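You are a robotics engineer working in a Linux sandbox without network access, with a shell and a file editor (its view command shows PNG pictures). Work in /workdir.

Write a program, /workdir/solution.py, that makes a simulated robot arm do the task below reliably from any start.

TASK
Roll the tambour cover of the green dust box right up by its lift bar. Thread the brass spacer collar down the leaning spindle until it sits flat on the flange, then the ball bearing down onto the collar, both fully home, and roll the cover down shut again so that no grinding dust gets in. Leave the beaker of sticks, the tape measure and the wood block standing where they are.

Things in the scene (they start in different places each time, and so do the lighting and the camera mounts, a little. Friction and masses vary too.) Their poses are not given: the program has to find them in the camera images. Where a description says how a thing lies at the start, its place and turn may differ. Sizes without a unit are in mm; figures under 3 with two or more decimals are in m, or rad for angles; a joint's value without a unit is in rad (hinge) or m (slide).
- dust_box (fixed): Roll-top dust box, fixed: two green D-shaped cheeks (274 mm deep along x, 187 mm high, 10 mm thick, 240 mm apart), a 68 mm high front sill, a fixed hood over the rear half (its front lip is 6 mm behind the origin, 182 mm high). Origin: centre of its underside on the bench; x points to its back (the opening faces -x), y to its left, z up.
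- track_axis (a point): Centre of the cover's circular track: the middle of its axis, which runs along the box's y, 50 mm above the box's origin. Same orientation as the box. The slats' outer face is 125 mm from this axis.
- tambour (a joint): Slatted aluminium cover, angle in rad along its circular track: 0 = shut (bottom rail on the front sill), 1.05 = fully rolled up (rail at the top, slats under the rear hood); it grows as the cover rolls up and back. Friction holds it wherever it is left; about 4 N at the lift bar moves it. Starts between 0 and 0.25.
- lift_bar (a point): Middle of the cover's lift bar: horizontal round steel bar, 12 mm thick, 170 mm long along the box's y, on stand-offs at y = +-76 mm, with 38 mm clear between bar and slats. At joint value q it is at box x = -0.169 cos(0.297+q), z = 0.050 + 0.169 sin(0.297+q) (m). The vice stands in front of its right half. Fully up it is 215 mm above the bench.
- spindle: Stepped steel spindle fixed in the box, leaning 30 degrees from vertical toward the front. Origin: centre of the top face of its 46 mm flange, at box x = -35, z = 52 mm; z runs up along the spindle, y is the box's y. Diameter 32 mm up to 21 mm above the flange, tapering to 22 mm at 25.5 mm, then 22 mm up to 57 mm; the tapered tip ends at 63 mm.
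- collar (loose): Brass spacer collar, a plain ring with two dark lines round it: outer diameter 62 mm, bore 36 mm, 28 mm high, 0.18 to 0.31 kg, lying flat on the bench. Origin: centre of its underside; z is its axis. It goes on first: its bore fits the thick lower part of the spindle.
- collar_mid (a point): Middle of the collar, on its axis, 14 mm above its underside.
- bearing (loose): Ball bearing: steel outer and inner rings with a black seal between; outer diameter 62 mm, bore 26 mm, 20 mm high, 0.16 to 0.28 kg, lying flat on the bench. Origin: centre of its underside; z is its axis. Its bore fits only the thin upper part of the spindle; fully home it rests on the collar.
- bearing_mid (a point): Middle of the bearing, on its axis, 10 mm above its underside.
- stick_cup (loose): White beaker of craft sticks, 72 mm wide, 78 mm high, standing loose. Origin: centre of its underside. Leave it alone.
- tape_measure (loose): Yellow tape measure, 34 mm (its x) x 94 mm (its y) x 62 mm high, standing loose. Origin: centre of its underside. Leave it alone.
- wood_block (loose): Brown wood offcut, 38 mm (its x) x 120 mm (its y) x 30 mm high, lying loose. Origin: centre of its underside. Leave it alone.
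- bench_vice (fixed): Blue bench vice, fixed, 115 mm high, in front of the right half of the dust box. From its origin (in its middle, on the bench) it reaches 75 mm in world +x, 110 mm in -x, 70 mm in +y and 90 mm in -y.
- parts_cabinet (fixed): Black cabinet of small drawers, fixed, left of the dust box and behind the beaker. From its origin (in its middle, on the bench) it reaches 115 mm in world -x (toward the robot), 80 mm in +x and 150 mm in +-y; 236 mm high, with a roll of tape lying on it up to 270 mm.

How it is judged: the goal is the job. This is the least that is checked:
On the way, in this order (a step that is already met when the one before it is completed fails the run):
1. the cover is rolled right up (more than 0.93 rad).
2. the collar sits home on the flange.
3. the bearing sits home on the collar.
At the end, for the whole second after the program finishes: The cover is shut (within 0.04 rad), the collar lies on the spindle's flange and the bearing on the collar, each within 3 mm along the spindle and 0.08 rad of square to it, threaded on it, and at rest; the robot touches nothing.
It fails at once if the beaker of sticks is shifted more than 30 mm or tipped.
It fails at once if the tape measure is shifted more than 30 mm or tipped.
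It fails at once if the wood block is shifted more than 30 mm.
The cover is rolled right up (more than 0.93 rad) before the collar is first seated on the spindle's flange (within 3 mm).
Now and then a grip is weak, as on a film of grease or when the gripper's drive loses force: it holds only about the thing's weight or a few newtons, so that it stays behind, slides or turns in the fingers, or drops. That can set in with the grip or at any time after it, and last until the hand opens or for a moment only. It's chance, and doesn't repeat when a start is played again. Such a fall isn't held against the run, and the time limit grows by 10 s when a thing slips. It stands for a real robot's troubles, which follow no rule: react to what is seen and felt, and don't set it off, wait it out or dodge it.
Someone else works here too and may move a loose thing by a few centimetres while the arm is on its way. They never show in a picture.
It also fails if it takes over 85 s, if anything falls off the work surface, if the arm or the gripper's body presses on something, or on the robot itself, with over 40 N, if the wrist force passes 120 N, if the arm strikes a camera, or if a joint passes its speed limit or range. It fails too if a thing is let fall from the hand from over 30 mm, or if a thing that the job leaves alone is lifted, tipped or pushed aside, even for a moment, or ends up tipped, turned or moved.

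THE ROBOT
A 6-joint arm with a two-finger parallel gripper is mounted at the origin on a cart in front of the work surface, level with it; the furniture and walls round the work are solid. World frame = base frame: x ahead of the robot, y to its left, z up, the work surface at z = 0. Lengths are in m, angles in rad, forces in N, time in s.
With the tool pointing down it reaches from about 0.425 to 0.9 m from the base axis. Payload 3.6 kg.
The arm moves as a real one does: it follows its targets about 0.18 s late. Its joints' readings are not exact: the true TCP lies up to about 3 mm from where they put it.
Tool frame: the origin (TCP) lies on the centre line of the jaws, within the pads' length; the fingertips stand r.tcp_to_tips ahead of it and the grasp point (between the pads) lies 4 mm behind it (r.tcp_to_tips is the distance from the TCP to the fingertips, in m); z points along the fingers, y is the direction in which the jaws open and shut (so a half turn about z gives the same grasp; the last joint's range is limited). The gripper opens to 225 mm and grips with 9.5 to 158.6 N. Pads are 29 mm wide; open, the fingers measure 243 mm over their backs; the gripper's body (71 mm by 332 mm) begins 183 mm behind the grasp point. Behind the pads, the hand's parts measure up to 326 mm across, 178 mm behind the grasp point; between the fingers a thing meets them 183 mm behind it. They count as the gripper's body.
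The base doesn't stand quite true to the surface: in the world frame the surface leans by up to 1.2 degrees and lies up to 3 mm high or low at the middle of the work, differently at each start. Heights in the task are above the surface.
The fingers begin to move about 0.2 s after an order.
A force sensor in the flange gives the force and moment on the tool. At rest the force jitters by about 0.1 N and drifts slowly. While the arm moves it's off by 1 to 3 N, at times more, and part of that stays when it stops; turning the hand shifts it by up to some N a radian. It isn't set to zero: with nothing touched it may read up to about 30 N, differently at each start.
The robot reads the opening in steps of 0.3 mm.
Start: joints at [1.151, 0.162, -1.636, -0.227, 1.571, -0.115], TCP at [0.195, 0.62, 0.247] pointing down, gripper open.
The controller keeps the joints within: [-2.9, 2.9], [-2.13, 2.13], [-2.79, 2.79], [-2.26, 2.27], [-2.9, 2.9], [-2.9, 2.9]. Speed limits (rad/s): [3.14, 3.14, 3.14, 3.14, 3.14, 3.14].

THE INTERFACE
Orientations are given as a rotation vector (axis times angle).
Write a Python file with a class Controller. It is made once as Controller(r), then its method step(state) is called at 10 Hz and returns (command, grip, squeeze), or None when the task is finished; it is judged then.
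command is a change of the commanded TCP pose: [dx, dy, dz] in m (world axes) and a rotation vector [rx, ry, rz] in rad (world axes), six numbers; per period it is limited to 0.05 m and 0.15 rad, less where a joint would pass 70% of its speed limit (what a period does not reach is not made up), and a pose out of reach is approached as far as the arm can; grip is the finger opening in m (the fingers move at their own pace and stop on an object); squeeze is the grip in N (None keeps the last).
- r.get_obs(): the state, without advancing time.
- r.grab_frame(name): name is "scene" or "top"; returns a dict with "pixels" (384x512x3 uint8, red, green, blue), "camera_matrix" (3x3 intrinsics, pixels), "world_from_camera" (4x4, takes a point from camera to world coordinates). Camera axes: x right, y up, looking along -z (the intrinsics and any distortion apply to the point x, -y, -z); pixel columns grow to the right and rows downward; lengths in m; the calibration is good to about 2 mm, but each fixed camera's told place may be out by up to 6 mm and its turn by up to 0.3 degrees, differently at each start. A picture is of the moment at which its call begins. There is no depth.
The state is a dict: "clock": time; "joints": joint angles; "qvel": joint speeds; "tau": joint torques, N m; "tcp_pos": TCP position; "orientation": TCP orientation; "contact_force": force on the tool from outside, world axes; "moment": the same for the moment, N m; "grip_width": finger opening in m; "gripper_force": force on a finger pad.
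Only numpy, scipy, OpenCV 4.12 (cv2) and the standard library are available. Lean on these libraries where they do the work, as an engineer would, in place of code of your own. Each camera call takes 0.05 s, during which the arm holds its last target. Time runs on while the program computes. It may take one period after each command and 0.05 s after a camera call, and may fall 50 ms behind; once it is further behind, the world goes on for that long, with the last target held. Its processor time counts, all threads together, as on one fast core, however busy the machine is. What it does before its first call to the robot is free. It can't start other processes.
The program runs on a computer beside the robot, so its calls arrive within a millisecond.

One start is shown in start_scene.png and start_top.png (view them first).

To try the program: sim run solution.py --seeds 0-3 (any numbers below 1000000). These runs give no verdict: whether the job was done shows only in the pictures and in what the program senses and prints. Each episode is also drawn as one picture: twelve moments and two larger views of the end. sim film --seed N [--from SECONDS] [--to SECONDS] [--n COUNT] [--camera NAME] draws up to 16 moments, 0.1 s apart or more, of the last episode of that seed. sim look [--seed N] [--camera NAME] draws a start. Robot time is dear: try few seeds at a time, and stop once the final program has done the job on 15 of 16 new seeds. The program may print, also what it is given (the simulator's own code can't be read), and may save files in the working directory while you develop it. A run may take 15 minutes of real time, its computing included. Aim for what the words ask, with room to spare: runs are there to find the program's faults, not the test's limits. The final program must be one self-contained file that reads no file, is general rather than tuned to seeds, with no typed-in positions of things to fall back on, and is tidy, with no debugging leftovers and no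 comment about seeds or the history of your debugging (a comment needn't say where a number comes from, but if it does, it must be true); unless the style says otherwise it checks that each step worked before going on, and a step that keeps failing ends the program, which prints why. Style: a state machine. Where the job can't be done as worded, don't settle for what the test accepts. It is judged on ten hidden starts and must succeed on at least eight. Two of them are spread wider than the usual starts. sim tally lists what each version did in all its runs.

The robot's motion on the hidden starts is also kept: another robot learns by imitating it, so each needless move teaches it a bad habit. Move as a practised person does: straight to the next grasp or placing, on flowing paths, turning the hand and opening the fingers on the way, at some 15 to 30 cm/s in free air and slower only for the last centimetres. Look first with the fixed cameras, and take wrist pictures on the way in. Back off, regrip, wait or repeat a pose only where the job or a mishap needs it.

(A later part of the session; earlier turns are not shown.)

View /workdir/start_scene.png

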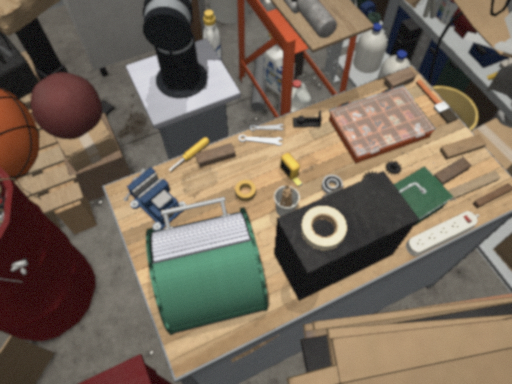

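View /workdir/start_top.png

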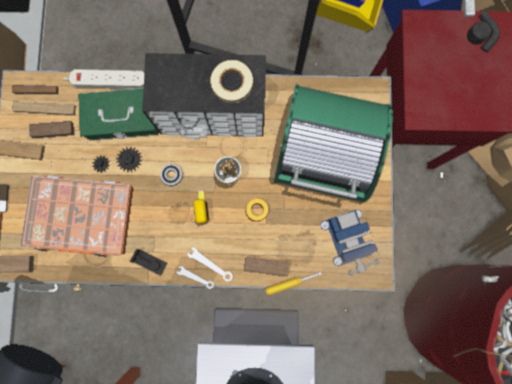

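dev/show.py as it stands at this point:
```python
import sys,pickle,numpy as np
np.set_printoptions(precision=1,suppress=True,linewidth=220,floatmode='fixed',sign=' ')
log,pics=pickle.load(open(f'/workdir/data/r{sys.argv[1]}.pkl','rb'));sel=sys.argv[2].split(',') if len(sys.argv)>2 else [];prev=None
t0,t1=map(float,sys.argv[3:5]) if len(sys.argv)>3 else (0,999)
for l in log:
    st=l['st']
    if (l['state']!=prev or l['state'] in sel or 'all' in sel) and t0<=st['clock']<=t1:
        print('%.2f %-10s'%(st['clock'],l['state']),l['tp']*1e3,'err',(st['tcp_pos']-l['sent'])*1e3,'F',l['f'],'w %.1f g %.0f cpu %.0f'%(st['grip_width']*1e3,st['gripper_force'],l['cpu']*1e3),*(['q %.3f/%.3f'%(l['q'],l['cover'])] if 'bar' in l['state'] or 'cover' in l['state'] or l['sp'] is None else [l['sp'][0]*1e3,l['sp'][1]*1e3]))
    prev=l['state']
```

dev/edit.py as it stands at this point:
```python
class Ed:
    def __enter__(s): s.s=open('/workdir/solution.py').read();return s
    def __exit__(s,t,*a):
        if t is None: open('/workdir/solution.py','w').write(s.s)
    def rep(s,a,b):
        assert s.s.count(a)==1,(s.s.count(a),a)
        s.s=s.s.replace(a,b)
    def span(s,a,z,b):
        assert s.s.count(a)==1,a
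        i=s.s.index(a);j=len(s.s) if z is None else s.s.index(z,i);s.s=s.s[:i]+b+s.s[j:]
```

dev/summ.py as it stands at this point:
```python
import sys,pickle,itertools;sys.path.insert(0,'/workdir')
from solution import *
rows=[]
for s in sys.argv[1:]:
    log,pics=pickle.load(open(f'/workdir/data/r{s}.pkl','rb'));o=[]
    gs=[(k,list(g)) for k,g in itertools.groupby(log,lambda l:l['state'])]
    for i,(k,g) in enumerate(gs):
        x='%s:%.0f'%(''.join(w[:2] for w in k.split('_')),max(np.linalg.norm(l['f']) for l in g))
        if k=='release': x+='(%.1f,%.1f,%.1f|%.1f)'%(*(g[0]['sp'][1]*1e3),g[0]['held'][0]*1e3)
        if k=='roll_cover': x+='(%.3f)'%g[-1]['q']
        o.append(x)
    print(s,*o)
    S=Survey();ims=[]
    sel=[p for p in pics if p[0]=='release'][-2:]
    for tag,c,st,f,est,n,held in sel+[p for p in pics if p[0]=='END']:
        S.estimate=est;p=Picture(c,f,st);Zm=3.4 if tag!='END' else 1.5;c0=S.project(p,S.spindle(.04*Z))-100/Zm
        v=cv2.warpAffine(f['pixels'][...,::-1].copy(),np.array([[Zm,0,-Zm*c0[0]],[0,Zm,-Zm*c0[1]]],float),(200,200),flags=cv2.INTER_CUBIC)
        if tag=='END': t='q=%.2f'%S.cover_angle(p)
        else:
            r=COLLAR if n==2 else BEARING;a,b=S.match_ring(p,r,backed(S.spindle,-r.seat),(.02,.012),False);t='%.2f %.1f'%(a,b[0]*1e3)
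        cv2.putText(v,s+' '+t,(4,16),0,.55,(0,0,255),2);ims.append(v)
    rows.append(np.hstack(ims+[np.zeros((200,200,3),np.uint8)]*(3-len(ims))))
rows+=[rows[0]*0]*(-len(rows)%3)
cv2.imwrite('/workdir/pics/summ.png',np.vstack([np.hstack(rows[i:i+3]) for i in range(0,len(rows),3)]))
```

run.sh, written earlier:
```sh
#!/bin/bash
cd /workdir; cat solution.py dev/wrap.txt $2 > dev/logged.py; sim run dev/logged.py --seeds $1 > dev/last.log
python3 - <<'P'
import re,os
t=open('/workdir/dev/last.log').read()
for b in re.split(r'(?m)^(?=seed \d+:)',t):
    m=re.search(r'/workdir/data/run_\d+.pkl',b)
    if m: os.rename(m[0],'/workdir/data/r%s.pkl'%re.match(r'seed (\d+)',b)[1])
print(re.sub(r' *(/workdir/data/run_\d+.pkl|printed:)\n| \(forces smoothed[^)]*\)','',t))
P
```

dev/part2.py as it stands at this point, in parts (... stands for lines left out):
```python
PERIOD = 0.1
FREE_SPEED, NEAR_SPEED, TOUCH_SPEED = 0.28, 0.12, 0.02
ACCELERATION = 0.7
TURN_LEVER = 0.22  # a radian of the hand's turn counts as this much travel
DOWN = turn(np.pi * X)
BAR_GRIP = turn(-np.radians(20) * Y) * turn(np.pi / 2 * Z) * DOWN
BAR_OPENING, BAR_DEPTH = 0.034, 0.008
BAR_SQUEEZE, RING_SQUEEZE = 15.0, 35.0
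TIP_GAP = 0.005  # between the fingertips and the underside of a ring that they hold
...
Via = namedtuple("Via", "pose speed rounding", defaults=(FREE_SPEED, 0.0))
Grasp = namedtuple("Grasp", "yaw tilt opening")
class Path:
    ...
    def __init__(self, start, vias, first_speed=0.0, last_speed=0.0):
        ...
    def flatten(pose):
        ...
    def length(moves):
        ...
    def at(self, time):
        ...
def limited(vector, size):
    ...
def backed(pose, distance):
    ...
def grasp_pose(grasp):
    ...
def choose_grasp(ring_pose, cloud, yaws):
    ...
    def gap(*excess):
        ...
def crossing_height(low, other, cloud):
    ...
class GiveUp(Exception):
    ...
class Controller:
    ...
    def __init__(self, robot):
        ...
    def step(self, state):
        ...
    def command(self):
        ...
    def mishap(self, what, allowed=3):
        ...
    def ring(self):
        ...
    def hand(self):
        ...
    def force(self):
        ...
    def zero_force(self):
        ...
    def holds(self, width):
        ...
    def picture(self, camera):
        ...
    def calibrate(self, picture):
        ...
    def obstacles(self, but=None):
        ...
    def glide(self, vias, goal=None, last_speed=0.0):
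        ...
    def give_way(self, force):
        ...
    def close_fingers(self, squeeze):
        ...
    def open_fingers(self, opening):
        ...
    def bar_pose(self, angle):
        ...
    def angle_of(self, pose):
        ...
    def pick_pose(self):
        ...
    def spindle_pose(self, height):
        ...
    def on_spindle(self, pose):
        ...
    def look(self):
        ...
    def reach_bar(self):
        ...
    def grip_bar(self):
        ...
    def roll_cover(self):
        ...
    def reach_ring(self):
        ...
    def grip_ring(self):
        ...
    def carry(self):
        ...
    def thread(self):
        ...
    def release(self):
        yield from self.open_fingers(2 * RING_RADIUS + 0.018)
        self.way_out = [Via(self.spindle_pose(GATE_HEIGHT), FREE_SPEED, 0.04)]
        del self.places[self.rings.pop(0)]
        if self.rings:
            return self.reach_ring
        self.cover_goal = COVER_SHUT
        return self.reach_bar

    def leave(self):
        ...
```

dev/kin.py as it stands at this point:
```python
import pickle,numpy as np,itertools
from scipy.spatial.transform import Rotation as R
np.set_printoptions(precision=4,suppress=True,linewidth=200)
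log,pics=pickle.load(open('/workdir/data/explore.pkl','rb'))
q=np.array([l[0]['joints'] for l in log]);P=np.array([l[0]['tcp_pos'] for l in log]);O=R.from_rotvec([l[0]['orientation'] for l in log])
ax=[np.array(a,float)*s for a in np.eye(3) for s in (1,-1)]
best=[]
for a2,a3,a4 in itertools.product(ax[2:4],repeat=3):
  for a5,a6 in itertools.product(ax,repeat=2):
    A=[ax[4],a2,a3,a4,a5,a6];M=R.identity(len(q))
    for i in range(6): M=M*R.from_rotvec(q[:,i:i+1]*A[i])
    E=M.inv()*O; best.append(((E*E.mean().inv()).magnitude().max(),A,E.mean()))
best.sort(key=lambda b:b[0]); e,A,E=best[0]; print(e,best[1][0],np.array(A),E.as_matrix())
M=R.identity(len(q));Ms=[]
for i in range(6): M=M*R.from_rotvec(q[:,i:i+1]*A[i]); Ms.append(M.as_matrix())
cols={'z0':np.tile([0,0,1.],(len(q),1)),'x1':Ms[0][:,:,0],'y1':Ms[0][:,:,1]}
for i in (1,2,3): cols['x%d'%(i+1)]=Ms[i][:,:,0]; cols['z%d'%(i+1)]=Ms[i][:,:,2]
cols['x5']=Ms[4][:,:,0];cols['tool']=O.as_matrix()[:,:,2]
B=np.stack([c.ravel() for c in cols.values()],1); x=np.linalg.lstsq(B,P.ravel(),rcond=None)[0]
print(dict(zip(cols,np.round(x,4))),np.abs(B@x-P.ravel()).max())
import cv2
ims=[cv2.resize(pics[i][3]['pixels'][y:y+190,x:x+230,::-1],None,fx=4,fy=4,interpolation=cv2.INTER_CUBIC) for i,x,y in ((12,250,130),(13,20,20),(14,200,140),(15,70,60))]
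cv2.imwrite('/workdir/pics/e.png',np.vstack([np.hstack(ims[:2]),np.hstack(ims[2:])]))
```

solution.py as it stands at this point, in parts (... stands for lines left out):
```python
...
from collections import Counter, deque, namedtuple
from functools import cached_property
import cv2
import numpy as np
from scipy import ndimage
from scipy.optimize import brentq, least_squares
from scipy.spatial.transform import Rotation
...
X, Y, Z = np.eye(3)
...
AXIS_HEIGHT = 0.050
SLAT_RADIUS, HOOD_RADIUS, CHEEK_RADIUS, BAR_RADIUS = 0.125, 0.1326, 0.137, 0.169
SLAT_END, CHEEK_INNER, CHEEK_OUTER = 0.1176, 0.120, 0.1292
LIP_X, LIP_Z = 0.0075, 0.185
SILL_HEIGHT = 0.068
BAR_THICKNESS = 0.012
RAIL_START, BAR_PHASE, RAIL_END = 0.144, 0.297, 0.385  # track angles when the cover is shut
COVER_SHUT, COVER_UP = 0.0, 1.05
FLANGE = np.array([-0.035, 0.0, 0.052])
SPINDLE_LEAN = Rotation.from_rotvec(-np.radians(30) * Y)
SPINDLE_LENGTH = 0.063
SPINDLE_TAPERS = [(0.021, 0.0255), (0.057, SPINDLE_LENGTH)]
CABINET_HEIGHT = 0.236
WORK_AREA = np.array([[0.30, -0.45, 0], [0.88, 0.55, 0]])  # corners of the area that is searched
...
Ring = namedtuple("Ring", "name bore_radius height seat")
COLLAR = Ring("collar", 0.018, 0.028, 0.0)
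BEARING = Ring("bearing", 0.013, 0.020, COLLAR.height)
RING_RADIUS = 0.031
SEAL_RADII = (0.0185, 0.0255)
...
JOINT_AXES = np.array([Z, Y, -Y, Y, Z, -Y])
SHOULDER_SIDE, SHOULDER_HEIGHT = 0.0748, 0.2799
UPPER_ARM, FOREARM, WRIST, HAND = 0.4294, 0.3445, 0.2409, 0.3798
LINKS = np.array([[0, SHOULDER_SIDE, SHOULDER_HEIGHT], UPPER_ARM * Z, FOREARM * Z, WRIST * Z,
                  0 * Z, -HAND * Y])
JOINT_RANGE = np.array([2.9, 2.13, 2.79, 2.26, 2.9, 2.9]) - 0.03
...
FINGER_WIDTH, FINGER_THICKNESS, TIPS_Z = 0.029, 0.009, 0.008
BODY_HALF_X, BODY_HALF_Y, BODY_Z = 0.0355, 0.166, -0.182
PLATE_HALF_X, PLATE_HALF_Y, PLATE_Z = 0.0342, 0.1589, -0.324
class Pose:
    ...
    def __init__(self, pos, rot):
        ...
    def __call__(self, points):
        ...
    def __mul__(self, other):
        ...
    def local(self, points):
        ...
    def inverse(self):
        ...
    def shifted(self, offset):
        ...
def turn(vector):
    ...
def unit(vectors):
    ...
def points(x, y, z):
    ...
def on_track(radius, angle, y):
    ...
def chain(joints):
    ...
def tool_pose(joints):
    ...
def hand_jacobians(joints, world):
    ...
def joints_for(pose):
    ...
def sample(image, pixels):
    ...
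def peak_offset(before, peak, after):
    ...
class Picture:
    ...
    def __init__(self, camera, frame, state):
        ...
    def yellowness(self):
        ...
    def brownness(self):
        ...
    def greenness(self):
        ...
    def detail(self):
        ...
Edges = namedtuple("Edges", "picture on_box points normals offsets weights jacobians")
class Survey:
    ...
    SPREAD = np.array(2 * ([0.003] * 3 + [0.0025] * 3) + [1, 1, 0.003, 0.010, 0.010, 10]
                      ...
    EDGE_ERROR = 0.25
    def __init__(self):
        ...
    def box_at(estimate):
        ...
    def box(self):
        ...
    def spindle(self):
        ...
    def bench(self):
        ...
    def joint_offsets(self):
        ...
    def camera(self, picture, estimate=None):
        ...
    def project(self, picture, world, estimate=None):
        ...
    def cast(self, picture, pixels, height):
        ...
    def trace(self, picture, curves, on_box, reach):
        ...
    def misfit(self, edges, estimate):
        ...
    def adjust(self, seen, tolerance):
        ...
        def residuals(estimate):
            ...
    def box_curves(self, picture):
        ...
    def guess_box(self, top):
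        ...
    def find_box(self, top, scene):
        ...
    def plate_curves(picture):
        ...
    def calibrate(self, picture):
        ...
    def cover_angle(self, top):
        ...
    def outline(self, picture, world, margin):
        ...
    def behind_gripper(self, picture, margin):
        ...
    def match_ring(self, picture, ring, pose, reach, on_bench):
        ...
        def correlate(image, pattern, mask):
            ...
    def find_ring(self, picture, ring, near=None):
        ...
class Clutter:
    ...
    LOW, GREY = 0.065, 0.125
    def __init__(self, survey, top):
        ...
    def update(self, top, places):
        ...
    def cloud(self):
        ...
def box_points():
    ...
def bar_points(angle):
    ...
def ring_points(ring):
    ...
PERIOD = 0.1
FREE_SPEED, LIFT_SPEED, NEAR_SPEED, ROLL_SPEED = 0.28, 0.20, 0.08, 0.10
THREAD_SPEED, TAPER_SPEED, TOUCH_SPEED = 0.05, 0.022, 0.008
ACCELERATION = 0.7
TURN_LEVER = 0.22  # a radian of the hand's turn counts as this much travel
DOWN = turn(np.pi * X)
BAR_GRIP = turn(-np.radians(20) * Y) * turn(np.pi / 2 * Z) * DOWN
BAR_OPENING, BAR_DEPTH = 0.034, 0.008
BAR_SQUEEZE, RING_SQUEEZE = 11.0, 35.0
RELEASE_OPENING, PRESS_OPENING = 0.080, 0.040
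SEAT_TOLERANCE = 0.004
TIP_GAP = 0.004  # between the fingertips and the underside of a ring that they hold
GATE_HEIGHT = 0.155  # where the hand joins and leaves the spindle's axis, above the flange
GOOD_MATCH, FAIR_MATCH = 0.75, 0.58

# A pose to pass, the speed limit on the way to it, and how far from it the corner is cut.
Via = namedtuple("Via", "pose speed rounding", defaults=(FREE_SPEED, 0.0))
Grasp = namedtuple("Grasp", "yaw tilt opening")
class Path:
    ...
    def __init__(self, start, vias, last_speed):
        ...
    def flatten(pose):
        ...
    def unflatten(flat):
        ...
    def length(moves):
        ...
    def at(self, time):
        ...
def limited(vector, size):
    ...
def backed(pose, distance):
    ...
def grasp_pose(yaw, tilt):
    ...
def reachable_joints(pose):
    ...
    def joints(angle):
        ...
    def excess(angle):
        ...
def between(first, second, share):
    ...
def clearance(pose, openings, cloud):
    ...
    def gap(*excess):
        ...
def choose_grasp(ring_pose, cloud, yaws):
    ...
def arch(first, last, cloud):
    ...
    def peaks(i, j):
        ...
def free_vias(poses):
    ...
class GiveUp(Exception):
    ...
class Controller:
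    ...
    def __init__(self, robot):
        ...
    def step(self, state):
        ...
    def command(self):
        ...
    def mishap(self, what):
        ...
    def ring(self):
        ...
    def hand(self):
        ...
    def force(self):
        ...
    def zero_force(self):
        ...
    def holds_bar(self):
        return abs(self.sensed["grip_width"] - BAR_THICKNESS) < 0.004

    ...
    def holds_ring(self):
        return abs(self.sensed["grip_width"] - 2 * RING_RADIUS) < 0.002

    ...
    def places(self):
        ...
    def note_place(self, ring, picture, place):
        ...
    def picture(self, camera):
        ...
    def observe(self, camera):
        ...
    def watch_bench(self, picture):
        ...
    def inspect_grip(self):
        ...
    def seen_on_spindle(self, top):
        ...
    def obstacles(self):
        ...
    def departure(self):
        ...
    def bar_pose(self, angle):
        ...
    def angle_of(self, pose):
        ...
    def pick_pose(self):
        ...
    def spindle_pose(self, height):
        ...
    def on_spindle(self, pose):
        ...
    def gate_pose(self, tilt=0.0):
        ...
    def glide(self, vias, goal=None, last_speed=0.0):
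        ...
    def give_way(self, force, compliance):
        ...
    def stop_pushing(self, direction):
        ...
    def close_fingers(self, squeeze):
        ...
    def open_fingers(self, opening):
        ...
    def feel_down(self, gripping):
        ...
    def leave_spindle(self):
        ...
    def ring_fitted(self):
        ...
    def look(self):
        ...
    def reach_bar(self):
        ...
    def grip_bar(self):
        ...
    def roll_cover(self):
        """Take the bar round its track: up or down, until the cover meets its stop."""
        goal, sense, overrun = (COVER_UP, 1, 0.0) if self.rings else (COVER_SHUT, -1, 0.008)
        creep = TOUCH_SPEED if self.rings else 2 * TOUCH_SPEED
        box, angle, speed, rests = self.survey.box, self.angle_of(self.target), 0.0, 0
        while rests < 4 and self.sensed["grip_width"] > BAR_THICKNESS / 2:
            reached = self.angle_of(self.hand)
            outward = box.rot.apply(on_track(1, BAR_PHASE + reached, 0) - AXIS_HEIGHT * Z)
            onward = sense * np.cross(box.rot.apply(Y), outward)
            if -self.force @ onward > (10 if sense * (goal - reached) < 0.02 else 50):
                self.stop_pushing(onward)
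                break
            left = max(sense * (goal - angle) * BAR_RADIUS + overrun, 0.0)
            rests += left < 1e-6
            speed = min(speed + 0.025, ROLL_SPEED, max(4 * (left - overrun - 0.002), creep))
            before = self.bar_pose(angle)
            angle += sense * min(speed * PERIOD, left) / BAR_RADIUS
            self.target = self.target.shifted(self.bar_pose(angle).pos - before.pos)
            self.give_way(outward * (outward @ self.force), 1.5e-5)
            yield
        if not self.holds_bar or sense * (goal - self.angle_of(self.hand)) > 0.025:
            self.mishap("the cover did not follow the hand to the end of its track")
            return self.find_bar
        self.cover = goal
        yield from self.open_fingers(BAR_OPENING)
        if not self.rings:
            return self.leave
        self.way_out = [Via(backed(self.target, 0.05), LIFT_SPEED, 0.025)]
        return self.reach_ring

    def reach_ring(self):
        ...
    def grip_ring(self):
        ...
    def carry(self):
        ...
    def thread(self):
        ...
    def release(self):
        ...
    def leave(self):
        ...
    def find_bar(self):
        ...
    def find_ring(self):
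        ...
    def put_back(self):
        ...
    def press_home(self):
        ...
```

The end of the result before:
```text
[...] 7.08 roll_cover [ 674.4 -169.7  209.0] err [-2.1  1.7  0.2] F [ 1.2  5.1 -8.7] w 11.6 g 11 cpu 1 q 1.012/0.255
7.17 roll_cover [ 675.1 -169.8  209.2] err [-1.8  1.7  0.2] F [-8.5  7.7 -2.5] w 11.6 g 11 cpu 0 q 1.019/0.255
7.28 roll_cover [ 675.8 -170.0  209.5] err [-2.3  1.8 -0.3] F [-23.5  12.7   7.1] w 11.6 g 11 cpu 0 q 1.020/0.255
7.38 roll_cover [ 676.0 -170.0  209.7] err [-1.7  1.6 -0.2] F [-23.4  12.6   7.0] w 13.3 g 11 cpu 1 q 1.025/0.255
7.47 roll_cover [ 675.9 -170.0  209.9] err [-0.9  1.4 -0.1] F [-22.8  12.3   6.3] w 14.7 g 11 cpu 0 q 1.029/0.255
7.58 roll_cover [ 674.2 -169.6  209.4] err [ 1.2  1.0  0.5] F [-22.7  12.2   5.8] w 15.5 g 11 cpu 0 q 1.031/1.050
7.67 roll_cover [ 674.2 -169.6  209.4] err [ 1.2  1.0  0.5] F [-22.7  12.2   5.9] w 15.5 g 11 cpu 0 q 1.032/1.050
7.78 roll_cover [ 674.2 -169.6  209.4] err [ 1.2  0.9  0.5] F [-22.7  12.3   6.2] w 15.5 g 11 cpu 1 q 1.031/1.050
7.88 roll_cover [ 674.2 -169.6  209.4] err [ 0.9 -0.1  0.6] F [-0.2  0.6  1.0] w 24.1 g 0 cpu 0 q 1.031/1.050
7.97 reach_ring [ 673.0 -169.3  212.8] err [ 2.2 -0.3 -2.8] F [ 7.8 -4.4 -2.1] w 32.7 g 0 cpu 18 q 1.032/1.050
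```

```bash
cd /workdir; python3 dev/show.py 2 all 19.5 25 | awk '{for(i=1;i<=NF;i++) if($i=="w") printf "%s:%s/%s ",$1,$(i+1),$(i+3)}'; echo
cat > dev/e4.py <<'E'
from edit import Ed
with Ed() as e:
    e.rep("2 * RING_RADIUS) < 0.002","2 * RING_RADIUS) < 0.004")
    e.rep("- BAR_THICKNESS) < 0.004","- BAR_THICKNESS) < 0.005")
    e.rep("SEAT_TOLERANCE = 0.004","SEAT_TOLERANCE = 0.0045")
    e.span("        goal, sense, overrun =","        box, angle, speed",'''        if self.rings:
            goal, sense, window, overrun, creep = COVER_UP, 1, 0.05, 0.0, TOUCH_SPEED
        else:
            goal, sense, window, overrun, creep = COVER_SHUT, -1, 0.015, 0.008, 2 * TOUCH_SPEED
''')
    e.rep("(10 if sense * (goal - reached) < 0.02 else 50)","(12 if sense * (goal - reached) < window else 50)")
    e.rep("self.angle_of(self.hand)) > 0.025","self.angle_of(self.hand)) > window")
E
(cd dev; python3 e4.py)
cat > dev/drop.txt <<'E'

def fault(s,o):
    if not hasattr(s,'_k'):
        import os
        for k in range(99):
            try: os.mkdir('/workdir/data/tok/%d'%k);break
            except FileExistsError: pass
        s._k=eval(open('/workdir/dev/cases').read())[k];s._n=0;print('case',s._k)
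    n,kind,v=s._k;st=s.activity.__name__
    if s._n==0 and len(s.rings)==n and st in('carry','thread'):
        p=s.on_spindle(s.hand)
        if {'z':s.hand.pos[2]>v,'y':p[1]<v and s.hand.pos[2]>.1,'h':abs(p[1])<.02 and p[0]>-.03 and p[2]<v}[kind]: s._n=1;print('INJECT drop at %.1f'%s.sensed['clock'])
    if 0<s._n<4: s._n+=1;return o[0],.068,o[2]
    return o
E
echo "[(2,'z',.03),(1,'z',.1),(2,'y',.2),(1,'y',.1),(2,'h',.14),(1,'h',.10),(2,'h',.07),(2,'y',.08)]" > dev/cases; rm -rf data/tok; mkdir data/tok; time dev/run.sh 12-19 dev/drop.txt;  python3 dev/summ.py 12 13 14 15 16 17 18 19
```

View /workdir/pics/summ.png

```text
19.60:101.9/0 19.70:101.9/0 19.80:101.9/0 19.90:101.9/0 20.00:101.9/0 20.10:101.9/0 20.20:101.9/0 20.30:93.6/0 20.40:80.9/0 20.50:67.3/0 20.60:61.8/35 20.70:61.8/35 20.80:61.8/35 20.90:61.8/35 21.00:61.8/35 21.10:61.8/35 21.20:61.8/35 21.30:61.8/35 21.40:61.8/35 21.50:61.8/35 21.60:60.1/35 21.70:60.1/35 21.80:60.1/35 21.90:60.1/35 22.00:60.1/35 22.10:60.1/35 22.20:60.1/35 22.30:60.1/35 22.40:60.1/35 22.50:60.1/35 22.60:60.1/35 22.70:60.1/35 22.80:60.1/35 22.90:60.1/35 23.05:60.1/35 23.15:60.1/35 23.25:60.1/35 23.35:60.1/35 23.50:60.1/35 23.60:60.1/35 23.70:60.1/35 23.80:60.1/35 23.90:60.1/35 24.00:60.1/35 24.10:60.1/35 24.20:60.1/35 24.30:60.1/35 24.40:60.1/35 24.50:60.1/35 24.60:60.1/35 24.70:60.1/35 24.80:60.1/35 24.90:60.1/35 25.00:60.1/35 
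seed 12: ran (31.48 s, 0.08 s of it while the program computed)
  peaks: {'wrist_N': 32.21, 'joint_speed': 0.5}
    case (2, 'z', 0.03)
    INJECT drop at 11.9
    12.2 s: the collar slipped from the fingers
    16.6 s: the collar was not found lying flat or on the spindle
    21.1 s: the collar was not found lying flat or on the spindle
    25.6 s: the collar was not found lying flat or on the spindle
    Stopped: the collar was not found lying flat or on the spindle, 4 times.
    pics 46 wall 45 of 74
seed 13: ran (41.89 s, 0.09 s of it while the program computed)
  peaks: {'wrist_N': 34.23, 'joint_speed': 0.49}; upsets: ['collar was moved 32 mm at 2.3 s']
    case (1, 'z', 0.1)
    8.7 s: the collar was moved
    INJECT drop at 23.1
    23.4 s: the bearing slipped from the fingers
    27.0 s: the bearing was not found lying flat or on the spindle
    31.5 s: the bearing was not found lying flat or on the spindle
    36.0 s: the bearing was not found lying flat or on the spindle
    Stopped: the bearing was not found lying flat or on the spindle, 4 times.
    pics 60 wall 79 of 133
seed 14: ran (31.97 s, 0.17 s of it while the program computed)
  peaks: {'wrist_N': 31.41, 'joint_speed': 0.54}
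    case (2, 'y', 0.2)
    INJECT drop at 13.4
    13.7 s: the collar slipped from the fingers
    17.1 s: the collar was not found lying flat or on the spindle
    21.6 s: the collar was not found lying flat or on the spindle
    26.1 s: the collar was not found lying flat or on the spindle
    Stopped: the collar was not found lying flat or on the spindle, 4 times.
    pics 46 wall 45 of 76
seed 15: ran (43.63 s, 0.08 s of it while the program computed)
  peaks: {'wrist_N': 33.49, 'joint_speed': 0.52}
    case (1, 'y', 0.1)
    INJECT drop at 24.6
    24.9 s: the bearing slipped from the fingers
    28.4 s: the bearing was not found lying flat or on the spindle
    33.2 s: the bearing was not found lying flat or on the spindle
    37.7 s: the bearing was not found lying flat or on the spindle
    Stopped: the bearing was not found lying flat or on the spindle, 4 times.
    pics 61 wall 206 of 264
seed 16: ran (37.03 s, 0.08 s of it while the program computed)
  peaks: {'wrist_N': 33.13, 'joint_speed': 0.56}; upsets: ['collar was moved 20 mm at 2.5 s']
    case (2, 'h', 0.14)
    8.5 s: the collar was moved
    12.5 s: the collar slipped from the fingers
    INJECT drop at 17.7
    18.1 s: the collar slipped from the fingers
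    21.8 s: the collar was not found lying flat or on the spindle
    26.6 s: the collar was not found lying flat or on the spindle
    31.1 s: the collar was not found lying flat or on the spindle
    Stopped: the collar was not found lying flat or on the spindle, 4 times.
    pics 57 wall 94 of 157
seed 17: stopped at 35.39 s: the force at the wrist passed 120 N (35.39 s, 0.12 s of it while the program computed)
  peaks: {'wrist_N': 122.32, 'joint_speed': 0.52}
    case (1, 'h', 0.1)
    4.8 s: the fingers missed the lift bar
    24.7 s: the bearing slipped from the fingers
    INJECT drop at 30.8
    31.2 s: the bearing slipped from the fingers
seed 18: ran (37.31 s, 0.06 s of it while the program computed)
  peaks: {'wrist_N': 30.36, 'joint_speed': 0.65}; upsets: ['collar was moved 35 mm at 3.8 s']
    case (2, 'h', 0.07)
    7.9 s: the collar was moved
    INJECT drop at 14.0
    14.3 s: the collar slipped from the fingers
    Done: the collar and the bearing are home and the cover is shut.
    pics 29 wall 74 of 127
seed 19: ran (40.38 s, 0.08 s of it while the program computed)
  peaks: {'wrist_N': 32.19, 'joint_speed': 0.53}
    case (2, 'y', 0.08)
    INJECT drop at 12.5
    12.8 s: the collar slipped from the fingers
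    Done: the collar and the bearing are home and the cover is shut.
    pics 38 wall 77 of 129
seed 12 drawn, picture: /workdir/pics/film_46_12.png
seed 13 drawn, picture: /workdir/pics/film_46_13.png
seed 14 drawn, picture: /workdir/pics/film_46_14.png
seed 15 drawn, picture: /workdir/pics/film_46_15.png
seed 16 drawn, picture: /workdir/pics/film_46_16.png
seed 17 drawn, picture: /workdir/pics/film_46_17.png
seed 18 drawn, picture: /workdir/pics/film_46_18.png
seed 19 drawn, picture: /workdir/pics/film_46_19.png
8 run

12 reba:3 grba:30 roco:32(1.031) reri:9 grri:3 ca:7 firi:5
13 reba:2 grba:32 roco:35(1.021) reri:9 grri:2 ca:8 th:1 re:23(1.1,0.4,0.2|-3.1) reri:7 grri:3 ca:9 firi:6
14 reba:3 grba:17 roco:31(1.052) reri:4 grri:1 ca:8 firi:5
15 reba:3 grba:31 roco:31(1.042) reri:5 grri:7 ca:7 th:1 re:13(0.6,0.7,-2.6|-2.2) reri:5 grri:45 ca:8 firi:5
16 reba:3 grba:32 roco:35(1.026) reri:9 grri:3 ca:4 firi:2 reri:2 grri:1 ca:7 firi:6

real	6m2.203s
user	0m0.067s
sys	0m0.028s
Traceback (most recent call last):
  File "/workdir/dev/summ.py", line 5, in <module>
    log,pics=pickle.load(open(f'/workdir/data/r{s}.pkl','rb'));o=[]
                         ~~~~^^^^^^^^^^^^^^^^^^^^^^^^^^^^^^^^
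FileNotFoundError: [Errno 2] No such file or directory: '/workdir/data/r17.pkl'
```

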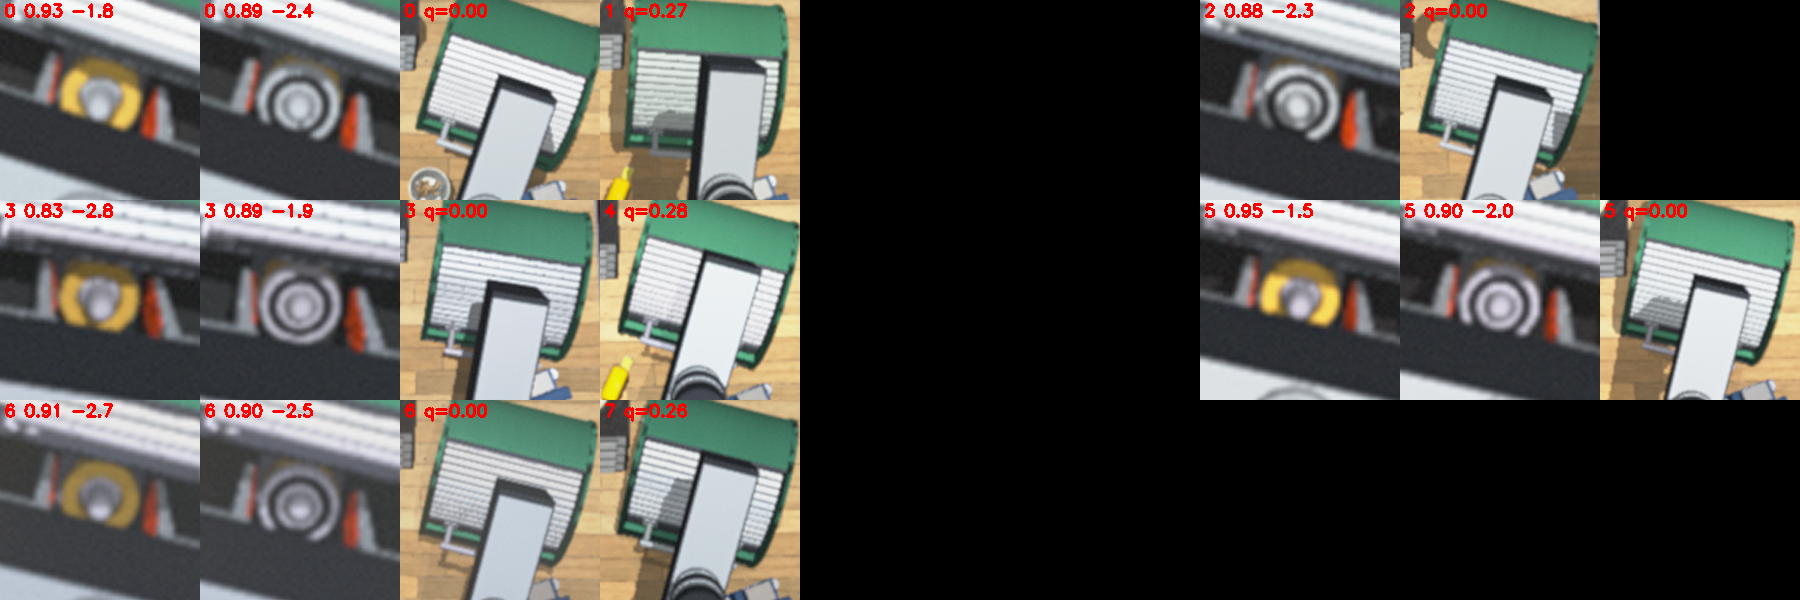

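```bash
cd /workdir; cat > dev/lost.py <<'E'
import sys,pickle,cv2,numpy as np
ims=[]
for s in sys.argv[1:]:
    log,pics=pickle.load(open(f'/workdir/data/r{s}.pkl','rb'));P=[p for p in pics if p[0]=='find_ring' and p[1]=='top']
    for p in (P[max(-3,-len(P))],P[-1]):
        v=cv2.resize(p[3]['pixels'][110:300,130:400,::-1],None,fx=2.4,fy=2.4,interpolation=cv2.INTER_CUBIC);cv2.putText(v,'%s %.1f'%(s,p[2]['clock']),(4,20),0,.7,(0,0,255),2);ims.append(v)
ims+=[ims[0]*0]*(-len(ims)%3)
cv2.imwrite('/workdir/pics/e.png',np.vstack([np.hstack(ims[i:i+3]) for i in range(0,len(ims),3)]))
E
python3 dev/lost.py 12 13 14 15 16 19; mkdir -p data/drops; for s in 12 13 14 15 16 18 19; do cp data/r$s.pkl data/drops/a$s.pkl; done; sim film --seed 17 --from 30.6 --to 35.4 --n 12 --camera top; python3 dev/show.py 16 all 11.3 13.5 | cut -c1-120;python3 dev/show.py 15 grip_ring | cut -c1-120
```

View /workdir/pics/e.png

View /workdir/pics/film_46_17.png

```text
picture: /workdir/pics/part_0_17.png
11.33 grip_ring  [ 580.7   56.4   12.7] err [ 0.8 -0.1  9.8] F [ 0.9  1.1 -2.5] w 101.9 g 0 cpu 0 q -0.411/1.050
11.43 grip_ring  [ 580.7   56.4   12.7] err [ 0.3  0.0  4.1] F [ 0.4  0.3 -1.8] w 101.9 g 0 cpu 0 q -0.442/1.050
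11.53 grip_ring  [ 580.7   56.4   12.7] err [ 0.2  0.1  1.7] F [ 0.5  0.3 -0.7] w 101.9 g 0 cpu 0 q -0.455/1.050
11.63 grip_ring  [ 580.7   56.4   12.7] err [ 0.3  0.2  1.0] F [ 0.0  0.2 -0.2] w 93.6 g 0 cpu 1 q -0.459/1.050
11.73 grip_ring  [ 580.7   56.4   12.7] err [ 0.3  0.2  0.8] F [ 0.2  0.2 -0.2] w 80.9 g 0 cpu 0 q -0.460/1.050
11.83 grip_ring  [ 580.7   56.4   12.7] err [ 0.3  0.2  0.7] F [ 0.1  0.3 -0.1] w 67.3 g 0 cpu 0 q -0.461/1.050
11.93 grip_ring  [ 580.7   56.4   12.7] err [ 0.3  0.2  0.7] F [-0.6 -0.1  1.2] w 62.0 g 35 cpu 0 q -0.461/1.050
12.03 carry      [ 580.7   56.4   17.6] err [ 0.2  0.2 -4.2] F [-0.8 -0.2  1.9] w 62.0 g 35 cpu 9 [-147.0  193.2   30.5]
12.13 carry      [ 580.7   56.5   26.9] err [  0.2   0.2 -13.6] F [ 0.4  0.4 -0.1] w 60.4 g 9 cpu 0 [-142.3  193.2   38.
12.23 carry      [ 580.7   56.6   44.3] err [ -1.0   0.1 -30.9] F [ 1.7  0.5 -1.1] w 60.4 g 8 cpu 2 [-133.6  193.2   53.
12.33 carry      [ 580.7   56.8   64.3] err [ -5.2   0.0 -47.0] F [-0.8  0.5 -3.6] w 60.4 g 8 cpu 2 [-123.6  193.2   71.
12.43 carry      [ 580.8   56.9   84.3] err [ -4.9  -0.1 -54.4] F [-0.6 -0.1 -3.1] w 60.4 g 8 cpu 0 [-113.6  193.3   88.
12.53 find_ring  [ 580.8   57.0  104.3] err [ -4.1  -0.1 -57.2] F [ 0.4 -2.0 -0.6] w 44.9 g 0 cpu 0 [-103.6  193.3  105.
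12.63 find_ring  [ 580.8   57.0  104.3] err [ -3.5   0.1 -38.3] F [-0.7 -0.7 -2.1] w 17.7 g 0 cpu 0 [-103.6  193.3  105.
12.73 find_ring  [ 580.8   57.0  104.3] err [ -2.7   0.3 -19.7] F [ 0.9 -1.0  1.6] w 2.2 g 0 cpu 0 [-103.6  193.3  105.6
12.83 find_ring  [ 580.8   57.0  104.3] err [-2.4  0.4 -9.4] F [-0.2  0.2  0.5] w 10.5 g 0 cpu 0 [-103.6  193.3  105.6] 
12.93 find_ring  [ 580.8   57.0  104.3] err [-2.2  0.4 -5.0] F [ 0.1  0.7 -0.5] w 23.5 g 0 cpu 0 [-103.6  193.3  105.6] 
13.03 find_ring  [ 580.8   57.0  104.3] err [-1.5  0.4 -2.6] F [ 0.0 -0.7 -0.6] w 36.8 g 0 cpu 1 [-103.6  193.3  105.6] 
13.13 find_ring  [ 580.8   57.0  104.3] err [-0.9  0.4 -1.3] F [-0.1 -0.4 -0.8] w 50.4 g 0 cpu 0 [-103.6  193.3  105.6] 
13.23 find_ring  [ 580.8   57.0  104.3] err [-0.5  0.3 -0.5] F [ 0.4 -0.0 -0.6] w 64.0 g 0 cpu 0 [-103.6  193.3  105.6] 
13.33 find_ring  [ 580.8   57.0  104.3] err [-0.2  0.3 -0.0] F [-0.1 -0.3 -0.8] w 77.6 g 0 cpu 0 [-103.6  193.3  105.6] 
13.43 find_ring  [ 580.8   57.0  104.3] err [-0.1  0.3  0.2] F [ 0.3 -0.1 -0.8] w 90.9 g 0 cpu 0 [-103.6  193.3  105.6] 
0.00 reach_bar  [ 200.3  608.3  245.3] err [-5.4 11.5  0.7] F [ 0.0  0.0  0.0] w 224.9 g 0 cpu 259 q -0.025/0.135
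4.18 grip_bar   [ 567.9 -111.3  107.8] err [-1.7 -1.7 10.5] F [ 0.4 -0.0 -2.2] w 34.1 g 0 cpu 0 q 0.187/0.135
4.78 roll_cover [ 567.8 -111.3  110.6] err [-1.2 -0.1 -2.8] F [-10.5   2.8   4.6] w 11.6 g 11 cpu 0 q 0.132/0.135
7.98 reach_ring [ 674.3 -146.4  205.2] err [ 1.9 -0.6 -2.3] F [ 4.8  0.8 -1.7] w 31.3 g 0 cpu 18 q 1.041/1.050
11.53 grip_ring  [ 440.5  258.7    5.9] err [ 2.0  0.9  8.5] F [ 0.1  0.0 -1.2] w 101.9 g 0 cpu 0 q -0.353/1.050
11.63 grip_ring  [ 440.5  258.7    5.9] err [ 1.1  0.7  3.9] F [-0.3 -0.3 -1.1] w 101.9 g 0 cpu 1 q -0.365/1.050
11.73 grip_ring  [ 440.5  258.7    5.9] err [ 0.7  0.6  2.0] F [-0.0 -0.9 -1.0] w 101.9 g 0 cpu 1 q -0.370/1.050
11.83 grip_ring  [ 440.5  258.7    5.9] err [ 1.0  1.3  1.8] F [ 0.8  2.6  3.2] w 93.6 g 2 cpu 0 q -0.370/1.050
11.93 grip_ring  [ 440.5  258.7    5.9] err [ 1.1  1.6  1.7] F [ 1.0  3.8  4.8] w 80.9 g 3 cpu 0 q -0.370/1.050
12.03 grip_ring  [ 440.5  258.7    5.9] err [ 1.2  1.6  1.7] F [ 0.7  3.3  5.7] w 67.3 g 3 cpu 0 q -0.371/1.050
12.13 grip_ring  [ 440.5  258.7    5.9] err [ 1.1  1.6  1.6] F [ 1.4  3.1  6.0] w 61.5 g 36 cpu 0 q -0.371/1.050
12.23 carry      [ 440.5  258.6   10.8] err [ 1.2  1.7 -3.2] F [ 1.6  3.1  5.9] w 61.5 g 36 cpu 6 [-326.6  312.9  134.2]
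15.38 thread     [ 643.1 -135.8  112.1] err [-9.6  2.2 11.3] F [ 0.3 -0.4 -0.1] w 61.2 g 35 cpu 13 [ 0.0 -0.0 64.8] [-2.
18.63 release    [ 675.0 -145.5   54.7] err [ 1.1  0.4 -0.6] F [-6.6  2.2  8.2] w 61.2 g 35 cpu 1 [ 0.0 -0.0 -1.6] [ 0.6
19.03 reach_ring [ 673.3 -144.9   57.8] err [ 3.7 -0.6 -3.2] F [ 2.4 -0.5 -3.4] w 78.4 g 0 cpu 122 [ 1.2 -0.1  4.0] [ 2.
22.38 grip_ring  [ 560.8   85.6    5.6] err [ 0.0 -0.0  7.6] F [ 0.4 -0.7  0.2] w 101.9 g 0 cpu 0 [-186.3  184.8   47.5]
22.48 grip_ring  [ 560.8   85.6    5.6] err [-0.1  0.1  3.1] F [ 0.3  0.1 -0.2] w 101.9 g 0 cpu 0 [-186.3  184.8   47.5]
22.58 grip_ring  [ 560.3   85.5    6.4] err [ 0.6  0.3  0.8] F [-24.6  -6.7  37.7] w 101.9 g 19 cpu 0 [-186.2  184.5   4
22.68 grip_ring  [ 560.3   85.5    6.4] err [ 0.8  3.0  0.6] F [-0.8  2.3  4.2] w 93.6 g 2 cpu 0 [-186.2  184.5   48.4] 
22.78 grip_ring  [ 560.3   85.5    6.4] err [ 0.9  3.0  0.6] F [-0.2  1.0  1.4] w 80.9 g 1 cpu 0 [-186.2  184.5   48.4] 
22.88 grip_ring  [ 560.3   85.5    6.4] err [ 0.9  2.5  0.6] F [-0.7  2.2  2.8] w 67.3 g 2 cpu 0 [-186.2  184.5   48.4] 
22.98 grip_ring  [ 560.3   85.5    6.5] err [ 0.9  2.4  0.6] F [ 3.1  3.2  6.2] w 61.8 g 36 cpu 0 [-186.2  184.5   48.5]
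23.08 carry      [ 560.3   85.5   11.4] err [ 0.9  2.4 -4.3] F [ 2.8  3.3  6.2] w 61.8 g 36 cpu 9 [-182.0  185.2   51.7]
24.88 find_ring  [ 617.5 -129.3  152.8] err [-18.8  31.1  27.6] F [-1.1 -2.6  1.7] w 66.8 g 0 cpu 1 [ -0.0  -0.0 114.4]
```

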